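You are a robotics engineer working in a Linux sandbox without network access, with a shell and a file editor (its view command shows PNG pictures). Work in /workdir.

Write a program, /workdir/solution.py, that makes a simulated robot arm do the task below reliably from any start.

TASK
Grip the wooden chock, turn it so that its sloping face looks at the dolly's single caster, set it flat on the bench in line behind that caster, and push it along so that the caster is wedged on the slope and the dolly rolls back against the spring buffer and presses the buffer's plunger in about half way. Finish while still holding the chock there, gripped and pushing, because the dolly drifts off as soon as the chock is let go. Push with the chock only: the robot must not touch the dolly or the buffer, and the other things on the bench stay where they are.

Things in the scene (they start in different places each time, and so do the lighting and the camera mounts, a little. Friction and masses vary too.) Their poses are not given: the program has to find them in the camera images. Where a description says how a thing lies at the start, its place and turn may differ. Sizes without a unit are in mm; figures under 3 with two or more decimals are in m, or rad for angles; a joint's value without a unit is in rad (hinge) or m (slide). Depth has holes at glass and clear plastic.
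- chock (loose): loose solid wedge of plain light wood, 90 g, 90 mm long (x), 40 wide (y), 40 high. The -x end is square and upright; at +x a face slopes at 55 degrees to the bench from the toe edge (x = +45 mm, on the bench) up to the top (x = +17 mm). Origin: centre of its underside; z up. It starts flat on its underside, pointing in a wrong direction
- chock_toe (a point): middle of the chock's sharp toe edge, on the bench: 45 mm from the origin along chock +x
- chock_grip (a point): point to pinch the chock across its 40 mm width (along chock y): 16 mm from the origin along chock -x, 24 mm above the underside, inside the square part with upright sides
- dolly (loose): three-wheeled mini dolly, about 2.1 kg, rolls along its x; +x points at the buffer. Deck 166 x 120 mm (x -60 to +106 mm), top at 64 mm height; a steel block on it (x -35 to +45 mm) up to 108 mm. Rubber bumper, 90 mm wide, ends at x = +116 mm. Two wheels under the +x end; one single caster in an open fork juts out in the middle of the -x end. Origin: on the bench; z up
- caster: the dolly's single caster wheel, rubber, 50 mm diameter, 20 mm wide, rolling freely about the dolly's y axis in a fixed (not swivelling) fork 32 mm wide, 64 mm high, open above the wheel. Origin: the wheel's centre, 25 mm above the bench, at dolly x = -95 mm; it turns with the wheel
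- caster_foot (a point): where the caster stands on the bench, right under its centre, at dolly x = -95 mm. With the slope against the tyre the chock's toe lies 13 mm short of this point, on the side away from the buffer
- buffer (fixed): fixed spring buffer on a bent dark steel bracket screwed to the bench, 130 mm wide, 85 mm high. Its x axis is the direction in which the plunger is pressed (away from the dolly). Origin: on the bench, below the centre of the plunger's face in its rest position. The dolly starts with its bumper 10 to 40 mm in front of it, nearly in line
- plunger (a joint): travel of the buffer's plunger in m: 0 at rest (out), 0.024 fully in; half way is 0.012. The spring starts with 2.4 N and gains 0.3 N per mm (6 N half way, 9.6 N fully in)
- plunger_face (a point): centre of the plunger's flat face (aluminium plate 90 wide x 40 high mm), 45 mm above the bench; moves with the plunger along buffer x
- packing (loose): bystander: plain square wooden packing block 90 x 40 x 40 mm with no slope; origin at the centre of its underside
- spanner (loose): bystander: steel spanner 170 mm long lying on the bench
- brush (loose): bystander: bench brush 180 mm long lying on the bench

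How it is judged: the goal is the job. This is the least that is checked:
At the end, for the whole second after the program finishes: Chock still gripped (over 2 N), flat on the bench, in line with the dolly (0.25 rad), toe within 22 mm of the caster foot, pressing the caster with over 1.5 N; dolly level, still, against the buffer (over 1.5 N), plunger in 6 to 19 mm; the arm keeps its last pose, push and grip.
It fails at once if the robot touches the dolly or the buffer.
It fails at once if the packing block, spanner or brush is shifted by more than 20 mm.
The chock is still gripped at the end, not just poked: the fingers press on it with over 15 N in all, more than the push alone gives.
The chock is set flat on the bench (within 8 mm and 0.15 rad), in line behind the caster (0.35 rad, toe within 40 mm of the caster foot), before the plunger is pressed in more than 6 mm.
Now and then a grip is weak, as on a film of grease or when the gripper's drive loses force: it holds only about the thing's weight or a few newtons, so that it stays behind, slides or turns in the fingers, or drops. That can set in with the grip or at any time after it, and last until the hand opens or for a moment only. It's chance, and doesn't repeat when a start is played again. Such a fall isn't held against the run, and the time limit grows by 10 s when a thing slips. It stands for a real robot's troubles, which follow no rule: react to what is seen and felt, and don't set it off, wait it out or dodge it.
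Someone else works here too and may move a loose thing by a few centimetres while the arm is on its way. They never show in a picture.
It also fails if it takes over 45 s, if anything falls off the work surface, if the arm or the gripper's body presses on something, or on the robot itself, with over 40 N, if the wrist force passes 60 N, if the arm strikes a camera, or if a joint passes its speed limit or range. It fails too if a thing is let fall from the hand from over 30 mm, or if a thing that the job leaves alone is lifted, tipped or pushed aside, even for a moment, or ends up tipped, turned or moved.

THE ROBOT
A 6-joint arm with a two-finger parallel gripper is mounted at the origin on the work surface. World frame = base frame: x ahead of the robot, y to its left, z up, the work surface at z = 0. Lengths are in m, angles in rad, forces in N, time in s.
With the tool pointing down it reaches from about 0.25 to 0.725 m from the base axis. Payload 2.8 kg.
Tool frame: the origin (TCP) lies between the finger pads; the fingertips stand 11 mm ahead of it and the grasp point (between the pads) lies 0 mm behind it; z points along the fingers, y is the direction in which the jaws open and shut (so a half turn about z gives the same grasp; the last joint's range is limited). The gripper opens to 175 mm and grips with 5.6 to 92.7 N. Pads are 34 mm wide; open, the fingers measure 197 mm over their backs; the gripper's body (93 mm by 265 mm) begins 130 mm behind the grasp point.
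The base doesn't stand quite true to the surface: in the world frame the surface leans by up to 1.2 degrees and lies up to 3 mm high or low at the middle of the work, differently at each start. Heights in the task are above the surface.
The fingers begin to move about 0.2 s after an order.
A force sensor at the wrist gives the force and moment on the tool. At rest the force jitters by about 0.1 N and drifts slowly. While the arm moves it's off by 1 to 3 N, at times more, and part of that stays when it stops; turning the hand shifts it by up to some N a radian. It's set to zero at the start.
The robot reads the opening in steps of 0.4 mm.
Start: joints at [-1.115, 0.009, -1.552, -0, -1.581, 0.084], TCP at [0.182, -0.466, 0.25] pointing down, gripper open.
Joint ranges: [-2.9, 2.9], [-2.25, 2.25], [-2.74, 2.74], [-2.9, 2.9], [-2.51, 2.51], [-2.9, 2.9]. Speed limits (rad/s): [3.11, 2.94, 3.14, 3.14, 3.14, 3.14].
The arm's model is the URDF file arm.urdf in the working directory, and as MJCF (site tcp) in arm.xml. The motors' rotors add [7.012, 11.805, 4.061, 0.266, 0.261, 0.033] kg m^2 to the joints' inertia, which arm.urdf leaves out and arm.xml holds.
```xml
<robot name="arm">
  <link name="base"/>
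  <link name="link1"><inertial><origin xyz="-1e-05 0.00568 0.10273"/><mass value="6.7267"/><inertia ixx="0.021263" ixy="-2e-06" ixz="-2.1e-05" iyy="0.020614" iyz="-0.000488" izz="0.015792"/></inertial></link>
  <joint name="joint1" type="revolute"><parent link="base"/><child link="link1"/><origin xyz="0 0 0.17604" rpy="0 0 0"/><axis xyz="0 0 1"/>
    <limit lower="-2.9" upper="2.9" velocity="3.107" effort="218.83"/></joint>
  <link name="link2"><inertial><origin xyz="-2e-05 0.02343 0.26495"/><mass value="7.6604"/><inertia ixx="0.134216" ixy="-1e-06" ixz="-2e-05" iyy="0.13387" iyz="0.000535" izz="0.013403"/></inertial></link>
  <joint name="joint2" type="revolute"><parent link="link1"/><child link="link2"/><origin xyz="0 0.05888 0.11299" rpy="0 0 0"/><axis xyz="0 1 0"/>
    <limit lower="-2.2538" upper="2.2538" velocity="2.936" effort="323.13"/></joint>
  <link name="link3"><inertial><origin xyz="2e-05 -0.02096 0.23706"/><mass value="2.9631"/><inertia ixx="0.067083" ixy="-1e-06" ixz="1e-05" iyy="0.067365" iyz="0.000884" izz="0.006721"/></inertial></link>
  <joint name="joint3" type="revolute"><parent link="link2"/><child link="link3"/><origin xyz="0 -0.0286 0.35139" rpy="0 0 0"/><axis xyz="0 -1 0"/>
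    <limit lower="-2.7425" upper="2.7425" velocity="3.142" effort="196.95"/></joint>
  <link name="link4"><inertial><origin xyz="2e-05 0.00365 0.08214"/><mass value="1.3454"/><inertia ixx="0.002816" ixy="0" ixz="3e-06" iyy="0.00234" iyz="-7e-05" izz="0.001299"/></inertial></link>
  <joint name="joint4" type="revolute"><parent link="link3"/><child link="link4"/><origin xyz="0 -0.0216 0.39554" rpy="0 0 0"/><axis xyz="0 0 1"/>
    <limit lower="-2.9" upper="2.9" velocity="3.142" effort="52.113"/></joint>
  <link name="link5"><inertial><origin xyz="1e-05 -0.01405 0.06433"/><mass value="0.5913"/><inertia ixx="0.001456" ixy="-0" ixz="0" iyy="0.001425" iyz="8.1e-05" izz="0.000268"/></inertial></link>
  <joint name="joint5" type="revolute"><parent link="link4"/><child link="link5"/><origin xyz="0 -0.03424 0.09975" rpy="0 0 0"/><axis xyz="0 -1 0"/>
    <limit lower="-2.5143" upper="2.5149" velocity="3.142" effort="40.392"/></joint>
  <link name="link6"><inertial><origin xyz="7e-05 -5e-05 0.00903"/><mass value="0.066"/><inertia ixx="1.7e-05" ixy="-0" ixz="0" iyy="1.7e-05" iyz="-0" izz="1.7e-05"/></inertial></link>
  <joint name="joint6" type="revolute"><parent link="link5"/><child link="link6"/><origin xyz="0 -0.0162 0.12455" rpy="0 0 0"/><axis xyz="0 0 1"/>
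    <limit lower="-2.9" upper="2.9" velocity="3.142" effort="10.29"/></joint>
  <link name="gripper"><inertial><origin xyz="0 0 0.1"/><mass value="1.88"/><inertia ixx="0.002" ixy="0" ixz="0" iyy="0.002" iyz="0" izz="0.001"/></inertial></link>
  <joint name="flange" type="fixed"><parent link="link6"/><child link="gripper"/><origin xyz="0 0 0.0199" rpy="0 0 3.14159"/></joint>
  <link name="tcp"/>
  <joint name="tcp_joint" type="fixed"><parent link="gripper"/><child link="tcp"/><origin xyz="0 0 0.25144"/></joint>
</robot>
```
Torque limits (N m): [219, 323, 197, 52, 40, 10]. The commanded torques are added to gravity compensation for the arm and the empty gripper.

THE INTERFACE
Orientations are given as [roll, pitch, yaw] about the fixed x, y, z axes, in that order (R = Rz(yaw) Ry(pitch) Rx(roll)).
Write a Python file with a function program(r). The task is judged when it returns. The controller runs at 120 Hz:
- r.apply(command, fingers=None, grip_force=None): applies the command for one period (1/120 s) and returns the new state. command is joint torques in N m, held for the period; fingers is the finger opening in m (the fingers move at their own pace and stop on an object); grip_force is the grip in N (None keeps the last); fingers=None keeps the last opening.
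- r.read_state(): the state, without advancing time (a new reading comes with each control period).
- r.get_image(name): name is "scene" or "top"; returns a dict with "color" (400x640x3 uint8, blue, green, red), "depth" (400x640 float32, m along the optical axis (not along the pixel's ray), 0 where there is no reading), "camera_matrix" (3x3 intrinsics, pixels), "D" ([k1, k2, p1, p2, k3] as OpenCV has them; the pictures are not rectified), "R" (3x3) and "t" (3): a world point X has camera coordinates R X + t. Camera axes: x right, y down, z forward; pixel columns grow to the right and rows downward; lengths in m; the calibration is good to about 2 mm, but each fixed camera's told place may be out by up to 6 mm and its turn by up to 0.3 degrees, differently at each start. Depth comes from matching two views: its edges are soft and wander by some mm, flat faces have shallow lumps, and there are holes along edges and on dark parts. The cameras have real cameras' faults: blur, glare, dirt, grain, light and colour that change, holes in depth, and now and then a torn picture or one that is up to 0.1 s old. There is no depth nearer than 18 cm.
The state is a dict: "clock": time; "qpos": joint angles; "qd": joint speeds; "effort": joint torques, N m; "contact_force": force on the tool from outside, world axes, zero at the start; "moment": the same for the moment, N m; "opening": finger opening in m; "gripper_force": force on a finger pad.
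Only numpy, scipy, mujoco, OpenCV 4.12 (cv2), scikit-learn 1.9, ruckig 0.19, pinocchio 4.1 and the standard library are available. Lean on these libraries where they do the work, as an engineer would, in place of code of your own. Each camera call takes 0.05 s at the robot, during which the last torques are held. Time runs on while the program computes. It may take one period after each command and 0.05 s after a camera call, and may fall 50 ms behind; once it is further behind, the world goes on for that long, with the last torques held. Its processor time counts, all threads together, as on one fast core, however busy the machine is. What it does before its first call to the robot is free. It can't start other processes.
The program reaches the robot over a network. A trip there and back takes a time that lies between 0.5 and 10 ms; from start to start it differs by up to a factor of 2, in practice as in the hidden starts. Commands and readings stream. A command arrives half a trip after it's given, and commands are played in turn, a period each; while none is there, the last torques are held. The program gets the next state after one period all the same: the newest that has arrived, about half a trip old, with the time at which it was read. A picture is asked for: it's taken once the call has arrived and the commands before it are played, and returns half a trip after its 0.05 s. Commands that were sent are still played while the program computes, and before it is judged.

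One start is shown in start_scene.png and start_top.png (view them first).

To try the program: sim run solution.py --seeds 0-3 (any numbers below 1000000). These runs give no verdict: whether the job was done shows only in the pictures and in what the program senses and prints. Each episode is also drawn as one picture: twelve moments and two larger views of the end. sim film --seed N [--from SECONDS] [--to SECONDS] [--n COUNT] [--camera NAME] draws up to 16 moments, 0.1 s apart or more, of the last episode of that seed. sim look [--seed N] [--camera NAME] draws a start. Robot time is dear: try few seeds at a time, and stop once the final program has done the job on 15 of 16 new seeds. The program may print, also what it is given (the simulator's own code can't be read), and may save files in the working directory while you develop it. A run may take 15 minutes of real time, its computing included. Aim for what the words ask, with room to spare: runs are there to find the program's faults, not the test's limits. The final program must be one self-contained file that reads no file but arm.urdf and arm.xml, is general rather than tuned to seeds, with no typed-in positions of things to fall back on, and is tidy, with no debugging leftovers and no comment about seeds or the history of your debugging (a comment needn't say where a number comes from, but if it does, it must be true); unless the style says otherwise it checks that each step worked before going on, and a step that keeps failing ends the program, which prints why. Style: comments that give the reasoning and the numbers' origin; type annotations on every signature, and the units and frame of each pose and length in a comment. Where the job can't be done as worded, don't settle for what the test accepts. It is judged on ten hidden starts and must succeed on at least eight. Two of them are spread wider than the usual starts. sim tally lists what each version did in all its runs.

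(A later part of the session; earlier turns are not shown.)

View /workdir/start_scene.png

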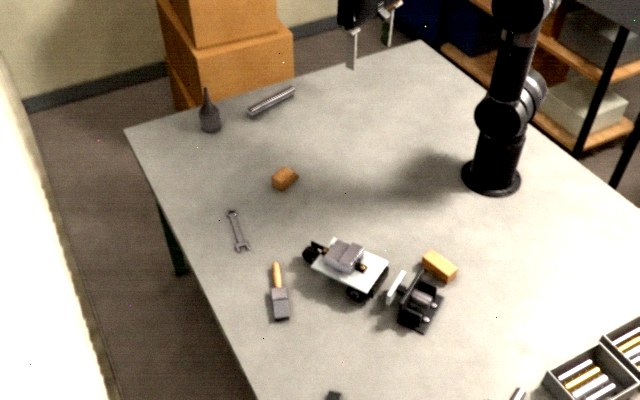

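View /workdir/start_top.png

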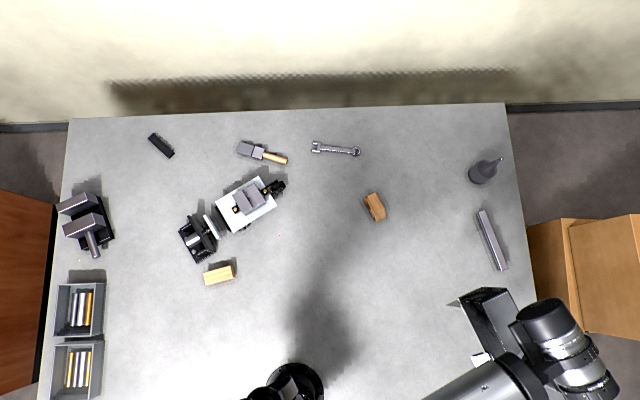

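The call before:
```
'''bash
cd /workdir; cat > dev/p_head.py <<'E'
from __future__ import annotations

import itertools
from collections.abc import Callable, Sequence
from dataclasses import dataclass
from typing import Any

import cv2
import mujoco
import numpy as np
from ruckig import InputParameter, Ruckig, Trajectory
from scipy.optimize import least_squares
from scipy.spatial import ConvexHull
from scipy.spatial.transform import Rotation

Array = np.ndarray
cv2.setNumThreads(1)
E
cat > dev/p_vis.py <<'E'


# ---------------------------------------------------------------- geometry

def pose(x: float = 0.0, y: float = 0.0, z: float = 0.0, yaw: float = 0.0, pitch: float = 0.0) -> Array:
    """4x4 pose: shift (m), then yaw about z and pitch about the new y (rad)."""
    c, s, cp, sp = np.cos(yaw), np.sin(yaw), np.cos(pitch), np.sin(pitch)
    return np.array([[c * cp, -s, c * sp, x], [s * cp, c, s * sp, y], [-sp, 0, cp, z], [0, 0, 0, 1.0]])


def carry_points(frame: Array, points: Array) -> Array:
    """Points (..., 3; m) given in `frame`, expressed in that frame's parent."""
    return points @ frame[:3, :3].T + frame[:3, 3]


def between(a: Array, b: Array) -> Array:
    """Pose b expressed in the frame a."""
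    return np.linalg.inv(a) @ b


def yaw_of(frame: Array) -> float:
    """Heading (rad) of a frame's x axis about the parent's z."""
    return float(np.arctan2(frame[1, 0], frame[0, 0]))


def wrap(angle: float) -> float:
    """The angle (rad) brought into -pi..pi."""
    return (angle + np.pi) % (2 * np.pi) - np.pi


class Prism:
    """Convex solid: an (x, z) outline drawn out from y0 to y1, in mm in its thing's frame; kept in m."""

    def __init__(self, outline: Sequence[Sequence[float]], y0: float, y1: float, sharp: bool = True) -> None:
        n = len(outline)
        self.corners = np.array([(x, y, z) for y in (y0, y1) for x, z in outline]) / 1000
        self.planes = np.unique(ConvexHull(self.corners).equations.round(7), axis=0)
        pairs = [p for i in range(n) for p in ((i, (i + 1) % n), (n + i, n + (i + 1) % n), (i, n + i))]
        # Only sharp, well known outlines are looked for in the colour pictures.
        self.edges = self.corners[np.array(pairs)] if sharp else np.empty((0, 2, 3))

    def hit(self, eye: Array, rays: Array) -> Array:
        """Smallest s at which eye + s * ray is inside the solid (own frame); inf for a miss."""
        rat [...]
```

View /workdir/dev/a.png

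```text
0 t 0.0418393611907959 0.05503368377685547 0.23525309562683105 [604. 100.  60.]
   top [599.9  94.8  66.9] 0.015 [ 0.9  1.5 -0.2] 0.62 buf [137.9  -5.4  -1.9] 0.09 [133.6  -4.7  -2.2] 0.6 0.05 0.03
   scene [588.  100.   67.7] 0.059 [-3.7  1.2 -0.7] 0.63 buf [136.5  -1.8  -3.9] 0.05 [134.9  -3.4  -2.8] 0.62 0.04 0.03
   cand [352. 128.  90.]
       c 0.068 0.038 0.582 0.46 [-3.   3.9 -6. ] [-5.1  2.   1.1] [-2.5  4.   3.3]
       f 0.046 0.086 0.633 0.499 [  5.5  -6.1 -10.4] [-2.8 -2.  -1.7] [-1.2 -3.5 -0. ]
       p 0.025 0.027 0.668 0.545 [ -0.4   3.9 -11.8] [-0.8  2.  -1.1] [-1.7  3.7 -1.6]
   cand [ 480. -232.   30.]
       c 0.033 0.046 0.471 0.586 [ -3.9  -6.5 -13. ] [ 0.8 -0.8 -1.7] [ 3.2 -1.5 -1.1]
       f 0.023 0.04 0.641 0.604 [ 8.3  3.3 -6.4] [-1.7 -0.   1.1] [-0.5  1.2 -1.1]
       p 0.137 0.085 0.613 0.532 [-3.8 -3.7 -0.3] [-4.8  2.  -1.3] [ 2.5 -0.8  3.3]
   cand [328. 632.   0.]
       c 0.173 0.346 0.373 0.551 [ -4.7  -1.3 -11.5] [-3.2 -1.1  2.3] [-4.  -3.5  5. ]
       f 0.192 0.295 0.385 0.444 [ -3.9 -18.1 -47.9] [-2.5  0.3  4. ] [-0.3 -0.3 -0. ]
       p 0.167 0.333 0.435 0.545 [-6.7  0.4 -5.1] [ 0.9 -0.8  6.4] [-1.8 -3.5  7.4]
   cand [140. 736.   0.]
       c 0.288 0.243 0.418 0.28 [ 35.1 -51.5 -57.6] [-2.7 -1.3 -1.1] [0.3 0.2 5.3]
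       f 0.27 0.154 0.48 0.338 [-43.7  27.5 -71.8] [-1.7  4.  -3.6] [-5.7  6.  -5.4]
       p 0.231 0.265 0.575 0.302 [ 35.2 -27.6 -50.7] [ 1.7 -7.3  3.2] [ 1.  -5.5 -5.7]
1 t 0.02410602569580078 0.041277170181274414 0.228912353515625 [684. -32.  90.]
   top [678.3 -32.5  95.5] 0.012 [ 1.2  0.3 -0.3] 0.66 buf [149.7  -1.3   2.5] 0.15 [153.6   0.3   1.2] 0.63 0.03 0.03
   scene [690.  -27.1  92.7] 0.042 [-3.7  1.5  1.3] 0.61 buf [151.4   2.4   2.8] 0.06 [153.5   1.6   2.8] 0.66 0.06 0.03
   cand [344. 220.  90.]
       c 0.095 0.054 0.336 0.427 [-5.5  6.4 -3.3] [-4.8 -0.8 -2.3] [-2.3 -0.3 -1.3]
       f 0.059 0.102 0.288 0.447 [ 6.8 -6.7 -2.5] [ 0.5  0.3 -2.1] [-2.   0.3 -1.1]
       p 0.012 0.033 0.374 0.555 [-0.6  6.9 -8.1] [ 3.7 -0.3 -1.7] [-0.3  0.  -1.7]
   cand [ 560. -284.   75.]
       c 0.02 0.104 0.638 0.674 [-5.6 -7.1 -4. ] [-0.8 -2.  -2.9] [-3.2 -2.  -3.3]
       f 0.04 0.095 0.476 0.558 [ 9.6  4.3 -8.6] [-1.5  1.5  0.4] [-2.4  1.5 -5.3]
       p 0.106 0.176 0.636 0.66 [-8.3 -7.4 -5.9] [ 2.5 -0.8  0. ] [-1.8 -2.5 -5.3]
   cand [132. 736.   0.]
       c 0.239 0.228 0.474 0.242 [ 32.6 -29.1   5. ] [-4.3 -5.7  2.6] [ 3.5 -3.5 -2.4]
       f 0.186 0.215 0.533 0.27 [-30.4  19.3 -59.6] [ 6.  6. -4.] [-2.5  2.5 -2.1]
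       p 0.187 0.221 0.605 0.221 [ 31.8 -18.1 -52.7] [-4.4 -7.9  3.2] [ 0.5 -2.3 -1.7]
   cand [308. 632.   0.]
       c 0.144 0.296 0.331 0.403 [ 0.8 -4.5 -6.8] [ 0.  -3.2 -0.7] [-1.   2.5  0.7]
       f 0.159 0.347 0.265 0.396 [ -4.4  -1.2 -10.3] [3.8 2.3 2.9] [ 1.2 -2.   5.7]
       p 0.13 0.223 0.262 0.511 [ 8.4 -4.2 12.4] [ 2.6 -4.9 -0. ] [ 3.7 -5.2  5.3]
2 t 0.023688316345214844 0.03972887992858887 0.23001933097839355 [544. 112. 105.]
   top [538.8 108.6  99.2] 0.012 [-0.3  3.2 -0. ] 0.72 buf [143.9   0.5   1.9] 0.1 [144.7   0.3   1.9] 0.67 0.03 0.03
   scene [530.1 120.8  96.4] 0.035 [-2.3  0.   1.6] 0.66 buf [142.2   5.4   4.8] 0.1 [143.7   2.    4. ] 0.63 0.03 0.03
   cand [336. 204. 105.]
       c 0.089 0.041 0.611 0.537 [ 5.2  0.3 -3.8] [ 0.8  0.5 -3.3] [-3.5  2.5 -0.7]
       f 0.07 0.075 0.646 0.49 [-1.1 -1.5 -5.2] [-4.8 -0.5 -2.4] [-3.4 -1.2 -1.1]
       p 0.023 0.04 0.724 0.619 [ 3.5  0.6 -6.7] [ 0.8  0.5 -2.4] [ 0.8  1.5 -1.7]
   cand [ 404. -408.   60.]
       c 0.023 0.109 0.681 0.588 [-12.4  -1.1   0.4] [-1.7  2.5  1.1] [-2.   2.3  0.4]
       f 0.033 0.074 0.559 0.542 [18.2 -1.5 -5.1] [-3.7 -2.   1.6] [ 1.7 -2.6 -0.4]
       p 0.075 0.139 0.665 0.546 [-15.8  -0.8   1.7] [ 4.   1.7 -0.7] [-0.   2.3  0. ]
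   cand [136. 732.   0.]
       c 0.273 0.184 0.561 0.088 [ 33.9 -50.9 -38.3] [-2.5 -7.6  4.9] [-0.6  0.5  2.9]
       f 0.287 0.168 0.564 0.125 [-47.   29.1  -5.3] [-2.   7.1 -2.1] [-2.8  4.3 -3.7]
       p 0.241 0.179 0.653 0.156 [ 29.9 -34.1 -13.8] [ 1.2 -7.9  3.2] [ 4.3 -3.4 -5.7]
   cand [116. 620.   0.]
       c 0.196 0.257 0.437 0.49 [57.4  3.1  7.9] [ 2.2 -1.7  3.3] [-0.8 -6.   0.6]
       f 0.174 0.235 0.474 0.559 [-55.5   1.5  15. ] [-5.5 -2.3  8.2] [-6.8  5.2  0.3]
       p 0.176 0.252 0.475 0.553 [47.9 -1.8  6.3] [-3.2  2.5  9.7] [ 3.7 -5.2  0.4]
3 t 0.022597312927246094 0.04779815673828125 0.23629140853881836 [568. -36.  90.]
   top [562.4 -36.5  95.4] 0.015 [ 1.2  2.8 -0.9] 0.71 buf [156.9  -1.6   2.5] 0.11 [158.1  -0.4   1.3] 0.67 0.03 0.03
   scene [563.5 -28.6  91. ] 0.014 [-2.  -0.8  1.1] 0.56 buf [157.5   9.1   3.3] 0.07 [158.3   7.7   2.8] 0.65 0.03 0.03
   cand [336. 188. 120.]
       c 0.074 0.072 0.551 0.582 [-7.7  5.5 -2.9] [-2.5  3.5 -1.1] [-7.6  3.7 -2.7]
       f 0.045 0.108 0.59 0.566 [ 7.7 -5.9 -0.6] [-1.5 -3.8  0.7] [-0.9 -2.  -1.1]
       p 0.019 0.029 0.659 0.662 [-2.8  5.1 -2.3] [-1.5  3.7  1.1] [-0.   3.1 -2.4]
   cand [ 516. -256.  120.]
       c 0.049 0.162 0.496 0.506 [-2.2  2.7 13.9] [-4.1  2.   1.3] [-1.5 -0.5 -0.7]
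       f 0.02 0.084 0.643 0.608 [ 3.  -1.  -0.9] [ 0.9 -2.   0.4] [ 1.2 -1.1  0.7]
       p 0.202 0.331 0.625 0.511 [-1.3  0.2  7.9] [-1.2  1.7  1.6] [-1.2 -1.7 -2.9]
   cand [136. 616.   0.]
       c 0.219 0.297 0.493 0.542 [ 25.9   9.8 -11.4] [-4.3  4.  -2.9] [-3.7 -5.5  7.7]
       f 0.188 0.268 0.477 0.457 [-24.  -33.8 -61.6] [-0.  -4.3  3.7] [ 1.4 -2.3 -0. ]
       p 0.173 0.268 0.511 0.531 [18.4  7.1  0.3] [ 1.2 -2.8  6.4] [-1.2  0.5  4.7]
   cand [244. 624.   0.]
       c 0.254 0.389 0.443 0.56 [-6.8 -9.7 -7.7] [-2.5  0.5 -5.7] [ 2.  -3.2 -4.4]
       f 0.204 0.295 0.406 0.625 [ -7.4   2.4 -32.5] [-1.2 -1.7 -1.1] [-2.8  2.8 -4.6]
       p 0.188 0.299 0.439 0.553 [-42.6  -2.5 -14.5] [-2.   2.8 -1.1] [ 0.5 -2.8 -3.4]
4 t 0.022433757781982422 0.04276704788208008 0.23383545875549316 [544.   0.  90.]
   top [539.9  -4.2  93.4] 0.01 [ 2.   1.7 -1. ] 0.72 buf [140.5   0.8   1.2] 0.12 [143.7   2.1   0.9] 0.67 0.04 0.03
   scene [535.6   1.5  88.5] 0.057 [-3.2 -2.5  1.1] 0.58 buf [141.5  10.5   4. ] 0.07 [141.9   9.4   4.2] 0.66 0.04 0.03
   cand [380. 220.  75.]
       c 0.096 0.04 0.61 0.544 [-4.7  4.1  6.7] [-1.2  0.8  1.6] [-2.3  0.3  3.3]
       f 0.059 0.087 0.65 0.593 [10.2 -2.2  4.4] [ 0.3 -0.3  2.1] [-0.5  0.3  2.9]
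       p 0.009 0.026 0.707 0.624 [-3.1  2.6  2.7] [-1.2  0.8  1.1] [-2.8  0.8  0.7]
   cand [ 592. -224.  120.]
       c 0.026 0.071 0.557 0.501 [-2.1  4.1 21.7] [-6.3  1.1  2.4] [ 0. -2.  0.]
       f 0.011 0.071 0.672 0.59 [ 3.4  2.1 13.8] [ 1.3 -0.5  3.9] [2.5 3.5 1.7]
       p 0.129 0.051 0.647 0.482 [-2.8 -0.8 21.3] [-2.5  1.5  3.6] [-1.4 -2.8 -1.9]
   cand [132. 620.   0.]
       c 0.176 0.326 0.487 0.514 [ 34.1   3.3 -13.1] [-2.3  4.  -0. ] [-0.  -3.5  0.7]
       f 0.194 0.238 0.422 0.545 [-41.9 -26.2 -69.2] [-2.   2.5  5.7] [5.1 6.5 3.2]
       p 0.14 0.317 0.481 0.529 [26.8  9.3 -8.9] [ 4.8 -1.8  6. ] [1.2 0.3 4.9]
   cand [132. 736.   0.]
       c 0.235 0.247 0.476 0.295 [ 28.2 -36.5 -13.2] [-1.2 -6.   4.2] [0.  2.2 9. ]
       f 0.245 0.216 0.512 0.264 [-22.9  35.3 -31.6] [-2.3  7.9 -0.6] [-2.8  0.4  5. ]
       p 0.194 0.216 0.539 0.254 [ 35.7 -37.3 -30.1] [-2.8 -3.2  0.1] [ 4.  -1.7  1.3]
5 t 0.0212247371673584 0.04896187782287598 0.23304414749145508 [608.  16.  60.]
   top [601.2  13.9  59. ] 0.012 [0.8 2.3 0.5] 0.59 buf [159.7   2.3   0.8] 0.08 [160.4   3.2   1.5] 0.58 0.04 0.03
   scene [602.6  10.9  60. ] 0.015 [-0.3 -0.9  0.3] 0.64 buf [1.618e+02 7.100e+00 1.000e-01] 0.05 [161.5   6.8  -0.8] 0.67 0.03 0.02
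   cand [336. 268. 105.]
       c 0.087 0.13 0.278 0.465 [-3.2  5.2  0.3] [-5.7  0.   0.7] [-2.   1.1  4. ]
       f 0.057 0.157 0.252 0.476 [ 9.1 -5.2 -7.1] [4.5 0.  1.7] [-3.7  0.8 -0.4]
       p 0.014 0.084 0.292 0.529 [ 2.6  3.9 -4. ] [-0.8  0.   1.7] [ 0.3 -1.5 -0. ]
   cand [ 500. -380.   15.]
       c 0.012 0.023 0.612 0.509 [  0.3  -1.  -14.1] [ 1.5 -0.  -3.3] [ 2.5 -1.5 -3.3]
       f 0.029 0.039 0.418 0.394 [  3.3  -3.4 -12.7] [-1.5 -2.  -0.3] [ 1.2  2.3 -2.9]
       p 0.099 0.068 0.57 0.435 [ -1.7   1.9 -11.1] [ 4.8 -0.3 -4.4] [ 5.4 -2.  -0.7]
   cand [108. 620.   0.]
       c 0.199 0.317 0.344 0.611 [41.  -0.9  1.1] [-1.1  4.5 -5.7] [-0.8 -5.5  0.7]
       f 0.199 0.331 0.4 0.654 [-36.   -6.7 -15.9] [-6.  -7.9  2.6] [-3.5  3.7  1.3]
       p 0.154 0.274 0.36 0.694 [43.8  3.2 -4.7] [ 3.5 -3.5  1.1] [ 0.9 -3.1  1. ]
   cand [128. 732.   0.]
       c 0.291 0.209 0.472 0.094 [ 50.9 -50.7 -40.5] [-1.5 -6.   1.7] [ 1.2 -2.8  1.1]
       f 0.265 0.181 0.461 0.189 [-51.   29.4 -33.8] [-0.5  5.5 -8.2] [ 0.8  6.8 -5.3]
       p 0.24 0.167 0.607 0.236 [  47.8  -47.4 -105.8] [-0.3 -6.8  3.3] [ 0.3 -7.1 -4.6]
6 t 0.022392988204956055 0.041370391845703125 0.23597216606140137 [564.  40. 105.]
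   top [560.8  38.1 108.3] 0.015 [ 0.3  1.2 -0.3] 0.73 buf [131.7  -2.1  -0.8] 0.13 [132.5  -1.4  -0.2] 0.64 0.04 0.03
   scene [571.7  45.2 105.9] 0.039 [-2.8  1.2  1.4] 0.76 buf [132.4   2.4   1.4] 0.09 [131.7  -0.3  -0.5] 0.5 0.03 0.03
   cand [316. 308. 105.]
       c 0.104 0.068 0.571 0.47 [-16.2  -1.3   8.9] [ 0.3 -0.6  2.1] [ 0.   1.7 -0. ]
       f 0.064 0.099 0.683 0.519 [10.8  3.7  8.4] [-2.8  0.9  3.6] [ 2.5 -2.   4. ]
       p 0.017 0.023 0.69 0.569 [-7.2 -2.8  5.9] [ 0.  -0.8  1.7] [-4.5  1.7  3.3]
   cand [ 520. -372.  165.]
       c 0.011 0.034 0.654 0.593 [  2.3  -2.1 -16.6] [-0.   1.2 -1.3] [-0.  -3.5 -1.3]
       f 0.025 0.05 0.521 0.552 [ -2.9  -3.3 -14.8] [-0.9 -1.7 -2.4] [ 0.5  4.  -0.9]
       p 0.096 0.097 0.609 0.56 [  2.1  -0.4 -15.3] [ 5.2  0.5 -2.1] [-0.9 -4.8 -3.6]
   cand [128. 616.   0.]
       c 0.182 0.436 0.456 0.409 [  3.6  -7.7 -20.1] [ 0.3 -5.5  0.4] [ 0.1 -1.2 -2.9]
       f 0.199 0.283 0.411 0.506 [-37.3 -21.1 -49.4] [-6.3 -4.5  1.1] [-0.5  2.  -2.4]
       p 0.171 0.375 0.463 0.482 [ 5.9 -0.6 -7.5] [-0.3 -4.8  6.4] [-6.8 -0.5  0.4]
   cand [312. 624. 165.]
       c 0.211 0.277 0.362 0.41 [ -2.9 -15.6 -23.9] [ 2.5 -2.3  0.7] [ 5.1  1.1 -0.6]
       f 0.229 0.328 0.382 0.516 [ 6.1  0.  -7.3] [1.5 3.5 1.7] [ 4.  -4.8  6.3]
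       p 0.176 0.273 0.371 0.443 [-0.3 -7.2  5. ] [-2.5 -0.3  5. ] [-1.2 -0.9  1.9]
7 t 0.02037358283996582 0.04812264442443848 0.22988438606262207 [428.  -8.  90.]
   top [423.8 -11.9  85.8] 0.012 [ 0.5  1.7 -0.7] 0.69 buf [149.5  -7.8  -1.8] 0.13 [153.   -8.4  -1.5] 0.67 0.03 0.03
   scene [420.4   2.8  83.7] 0.045 [-6.   2.8 -0.2] 0.63 buf [151.3  -2.3   1. ] 0.07 [153.6  -5.1   0.9] 0.6 0.03 0.03
   cand [316. 180.  75.]
       c 0.117 0.116 0.596 0.468 [-8.7  3.6 16.6] [-1.5  0.5  4. ] [-1.5 -1.7  1.1]
       f 0.092 0.176 0.624 0.516 [ 4.5  0.  14.5] [-1.2  0.3  4.4] [-1.7  1.2  1. ]
       p 0.024 0.06 0.676 0.552 [-3.7  1.  12.9] [-1.5  0.   3.3] [-0.3 -2.   0.7]
   cand [ 584. -312.  105.]
       c 0.029 0.103 0.517 0.53 [  3.7   5.8 -15.6] [-4.3  1.2 -2.9] [ 1.5  0.8 -1.7]
       f 0.012 0.048 0.66 0.673 [  1.9 -10.9  -8.1] [-0.9 -1.5  0. ] [ 1.2 -2.3 -1.6]
       p 0.099 0.178 0.603 0.562 [  0.7   9.7 -21.6] [ 1.5  2.  -3.3] [-2.9  1.7 -2.9]
   cand [132. 616.   0.]
       c 0.18 0.291 0.489 0.492 [50.3 -0.5  4.4] [0.2 1.7 0.7] [ 5.2 -5.7  0.9]
       f 0.193 0.174 0.447 0.568 [-53.3 -11.4  89.1] [-2.  -0.8  2.9] [3.5 4.3 0.4]
       p 0.15 0.284 0.514 0.489 [33.9 -0.6 17.6] [ 1.2  1.2 -0.7] [ 2.6 -4.   2.4]
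   cand [312. 624.   0.]
       c 0.177 0.292 0.439 0.584 [15.6 -3.4 -8.5] [0.1 0.9 3.4] [-2.3 -4.3  1.1]
       f 0.183 0.283 0.369 0.559 [-15.5  -7.6 -12.7] [-5.2 -0.9  4.6] [-5.5  2.5  4. ]
       p 0.153 0.291 0.452 0.646 [ 3.7 -0.3 -3.1] [4.  1.4 2.4] [-2.5 -2.3  3.6]
8 t 0.022329330444335938 0.04545307159423828 0.228895902633667 [476.  56.  90.]
   top [472.1  55.2  96.2] 0.013 [1.7 0.3 0.5] 0.73 buf [136.1   0.3   1.2] 0.12 [135.    0.6   1.2] 0.7 0.03 0.03
   scene [478.2  67.9  95.2] 0.045 [-6.8  1.5  1.3] 0.59 buf [135.1   2.6   1.9] 0.08 [133.5   0.6   0.7] 0.65 0.04 0.03
   cand [320. 140.  90.]
       c 0.115 0.077 0.635 0.532 [-8.9  4.6  0.3] [-1.7  1.2  0.7] [-2.   0.5  3.2]
       f 0.096 0.136 0.654 0.529 [16.2 -2.   2. ] [-4.  -0.5  1.7] [0.  0.8 1.1]
       p 0.027 0.039 0.715 0.587 [-3.4  2.6 -4.9] [1.2 0.8 0.4] [-0.5 -0.3  0. ]
   cand [ 400. -400.  120.]
       c 0.025 0.037 0.559 0.435 [ 2.9  2.9 -0.9] [-3.2  1.2 -0.4] [-2.3 -3.5  1.1]
       f 0.017 0.039 0.692 0.521 [  1.   -5.4 -10. ] [-0.8 -1.7 -0.4] [0.  2.8 0. ]
       p 0.113 0.082 0.638 0.432 [ 2.7  2.9 -2.4] [-2.   1.7  0.7] [-4.  -3.5 -0.7]
   cand [136. 616.   0.]
       c 0.208 0.274 0.477 0.554 [ 40.7   5.2 -22.9] [ 0.5 -1.7  4.6] [ 0.8 -5.7  2.4]
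       f 0.239 0.22 0.442 0.547 [-38.2 -31.1 -58.4] [-6.8  2.   5.3] [ 1.7 -2.5 -3.3]
       p 0.199 0.291 0.48 0.559 [30.7  6.1  1.4] [ 2.3 -2.3  5.7] [ 2.  -1.5  4. ]
   cand [316. 624.   0.]
       c 0.18 0.279 0.418 0.541 [  9.1 -13.6  -0.7] [2.8 2.8 0.4] [ 4.6 -5.7  5.7]
       f 0.181 0.312 0.364 0.486 [-16.2   0.1 -21.6] [-0.8 -6.5  4.2] [-0.5  5.7  0. ]
       p 0.168 0.305 0.42 0.622 [ 6.1 -3.4 -6.3] [2.9 1.1 7.4] [-3.1 -6.3  7.4]
9 t 0.026155948638916016 0.039514780044555664 0.22393131256103516 [596.  92.  90.]
   top [590.6  87.5  93. ] 0.009 [ 0.3 -0.8  0.5] 0.38 buf [141.3  -5.8  -2.2] 0.13 [142.5  -7.8  -1.1] 0.61 0.03 0.03
   scene [579.8  92.8  90.7] 0.042 [-2.5 -0.3  1.1] 0.61 buf [139.4  -2.8   0.8] 0.05 [141.8  -5.1   1.5] 0.58 0.04 0.03
   cand [324. 268. 105.]
       c 0.092 0.076 0.198 0.397 [-8.2 -1.1 -7.9] [-3.5 -1.7  0.4] [-1.2  0.5 -1.1]
       f 0.066 0.129 0.208 0.393 [ 16.9  -1.8 -13.4] [2.3 1.7 0.9] [-0.8 -0.8 -1.9]
       p 0.015 0.033 0.242 0.455 [ -4.3  -3.2 -12. ] [-2.  -1.7  1.1] [-2.5  0.  -1.1]
   cand [ 360. -348.   30.]
       c 0.014 0.076 0.342 0.508 [-9.9 -6.8  0.6] [-0.  -1.7 -3.3] [-0.5 -1.1 -5.3]
       f 0.026 0.127 0.233 0.417 [9.7 6.2 1.5] [-4.5  1.3 -1.7] [ 1.5  1.2 -2.9]
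       p 0.075 0.051 0.326 0.437 [-11.1  -5.7   3.2] [ 2.3 -0.8 -2.4] [ 0.3  0.  -2.9]
   cand [144. 624.   0.]
       c 0.214 0.269 0.437 0.619 [37.7 -4.9 -5. ] [-3.2 -0.5  2. ] [-2.9 -3.7 -0. ]
       f 0.261 0.31 0.465 0.666 [-36.  -16.7 -36.9] [-5.7 -4.   5.7] [6.3 5.2 2.9]
       p 0.201 0.256 0.497 0.659 [27.6 -5.5  3.2] [ 1.2  5.5 -0.4] [-2.7 -3.2  1.9]
   cand [324. 632.   0.]
       c 0.18 0.353 0.482 0.572 [  5.5 -10.  -21.2] [-1.1  1.5  0.4] [ 3.2 -2.   3.6]
       f 0.187 0.333 0.448 0.549 [-20.7  -4.3 -38.2] [-4.3 -2.3  5.4] [-2.3  2.8  2.4]
       p 0.165 0.297 0.469 0.587 [ -4.5  -5.6 -10.4] [0.3 3.5 0.4] [ 0.5 -0.8  1.7]
10 t 0.023211956024169922 0.04649519920349121 0.22978758811950684 [640.  72.  75.]
   top [633.   68.2  77.2] 0.013 [ 1.1  0.  -0.5] 0.69 buf [145.4  -2.9   1.3] 0.12 [147.4  -5.2   0.8] 0.65 0.03 0.03
   scene [636.7  78.8  76.2] 0.044 [-4.   0.8  0.4] 0.57 buf [146.4  -2.7  -0.2] 0.04 [147.6  -2.7  -1.1] 0.63 0.04 0.03
   cand [396. 232. 120.]
       c 0.104 0.075 0.586 0.582 [4.2 3.7 4.7] [ 0.5  0.5 -2.1] [-0.9  0.9 -0.4]
       f 0.084 0.107 0.583 0.548 [-3.2 -3.8  3.1] [-4.6 -1.2  0.4] [-5.4 -0.9  0.9]
       p 0.023 0.017 0.67 0.667 [3.6 3.4 5.2] [0.5 1.7 1.1] [2.3 1.7 1.6]
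   cand [ 456. -180.   60.]
       c 0.025 0.04 0.684 0.59 [-0.4  2.4  2.8] [-1.7  0.5 -1. ] [-2.  -0.8 -1.1]
       f 0.045 0.055 0.516 0.51 [ 8.7 -1.5  1.6] [-3.8 -0.5  0.3] [ 5.7  0.5 -1.1]
       p 0.174 0.071 0.675 0.526 [-1.8  3.1  4.2] [ 1.7  0.5 -1.7] [-0.8 -0.5 -0.7]
   cand [316. 624. 165.]
       c 0.152 0.275 0.389 0.478 [ -6.6 -12.  -10.2] [-2.8  2.5  2.9] [3.2 0.5 7.4]
       f 0.152 0.329 0.465 0.566 [ 0.6 -0.   1.3] [-2.8  4.5  3.6] [1.2 2.3 9.7]
       p 0.121 0.283 0.436 0.611 [-3.3 -2.2  9.7] [-4.  -3.1  0.9] [ 7.1  0.8 10.6]
   cand [136. 732.   0.]
       c 0.225 0.228 0.463 0.15 [ 38.9 -46.7 -26.5] [ 1.7 -7.3 -2.3] [2.2 1.  2.7]
       f 0.219 0.163 0.467 0.209 [-36.5  19.5 -68. ] [ 0.5  5.2 -2.6] [-2.   1.2 -0.4]
       p 0.202 0.126 0.551 0.185 [ 37.3 -35.1 -89.9] [ 1.2 -5.2  0. ] [ 0.3 -1.2 -3.6]
11 t 0.022754669189453125 0.0404362678527832 0.22303342819213867 [476.  16.  90.]
   top [473.7  10.7  90.2] 0.013 [-0.8  0.3 -0. ] 0.23 buf [155.3   1.5   2.3] 0.11 [157.    0.    2.3] 0.26 0.04 0.03
   scene [479.4   8.2  88.3] 0.023 [ 1.7 -0.8  1.1] 0.6 buf [155.7   7.3   1.8] 0.07 [157.8   4.4   1.8] 0.64 0.04 0.03
   cand [332. 204. 105.]
       c 0.1 0.071 0.0 0.535 [ 1.1 -0.1  5.9] [ 0.  0. -0.] [-2.8  0.8  0.4]
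       f 0.086 0.111 0.0 0.529 [1.8 1.4 2.3] [-0. -0. -0.] [-2.2 -1.5 -1.7]
       p 0.033 0.03 0.0 0.626 [-0.9 -2.   2.6] [0. 0. 0.] [-0.8  1.5 -1.3]
   cand [ 592. -348.   45.]
       c 0.05 0.052 0.158 0.516 [ 1.2 -5.7 -7.5] [-1.7 -1.2 -2.4] [ 2.3 -3.7  0.4]
       f 0.028 0.077 0.178 0.619 [  3.7   2.  -13.6] [ 1.2  1.1 -1.1] [ 2.3  4.3 -1.1]
       p 0.12 0.044 0.181 0.514 [ 3.7 -4.8 -2.1] [ 1.2 -1.5  1.6] [-1.2 -4.3  0.4]
   cand [308. 624.   0.]
       c 0.201 0.251 0.028 0.594 [ 6.4 -4.   5.3] [1.2 0.8 0.9] [ 1.5 -1.1 -0.7]
       f 0.251 0.253 0.019 0.589 [-1.1 -0.7  1.4] [ 2.5 -0.   2.1] [2.  1.1 7.3]
       p 0.209 0.23 0.007 0.596 [-5.9 -4.  11. ] [0. 0. 0.] [-0.3  0.   3.3]
   cand [124. 728.   0.]
       c 0.212 0.261 0.021 0.376 [ 34.8 -35.9 -25.9] [-0.  -1.7  1.1] [ 2.8 -0.3  3.7]
       f 0.215 0.194 0.01 0.366 [-37.9  23.8 -83.4] [0.6 0.5 0. ] [-4.3  0.8  4. ]
       p 0.2 0.244 0.04 0.338 [ 38.9 -34.2 -42.1] [-0.9 -2.   1.1] [1.2 2.  1.3]
```

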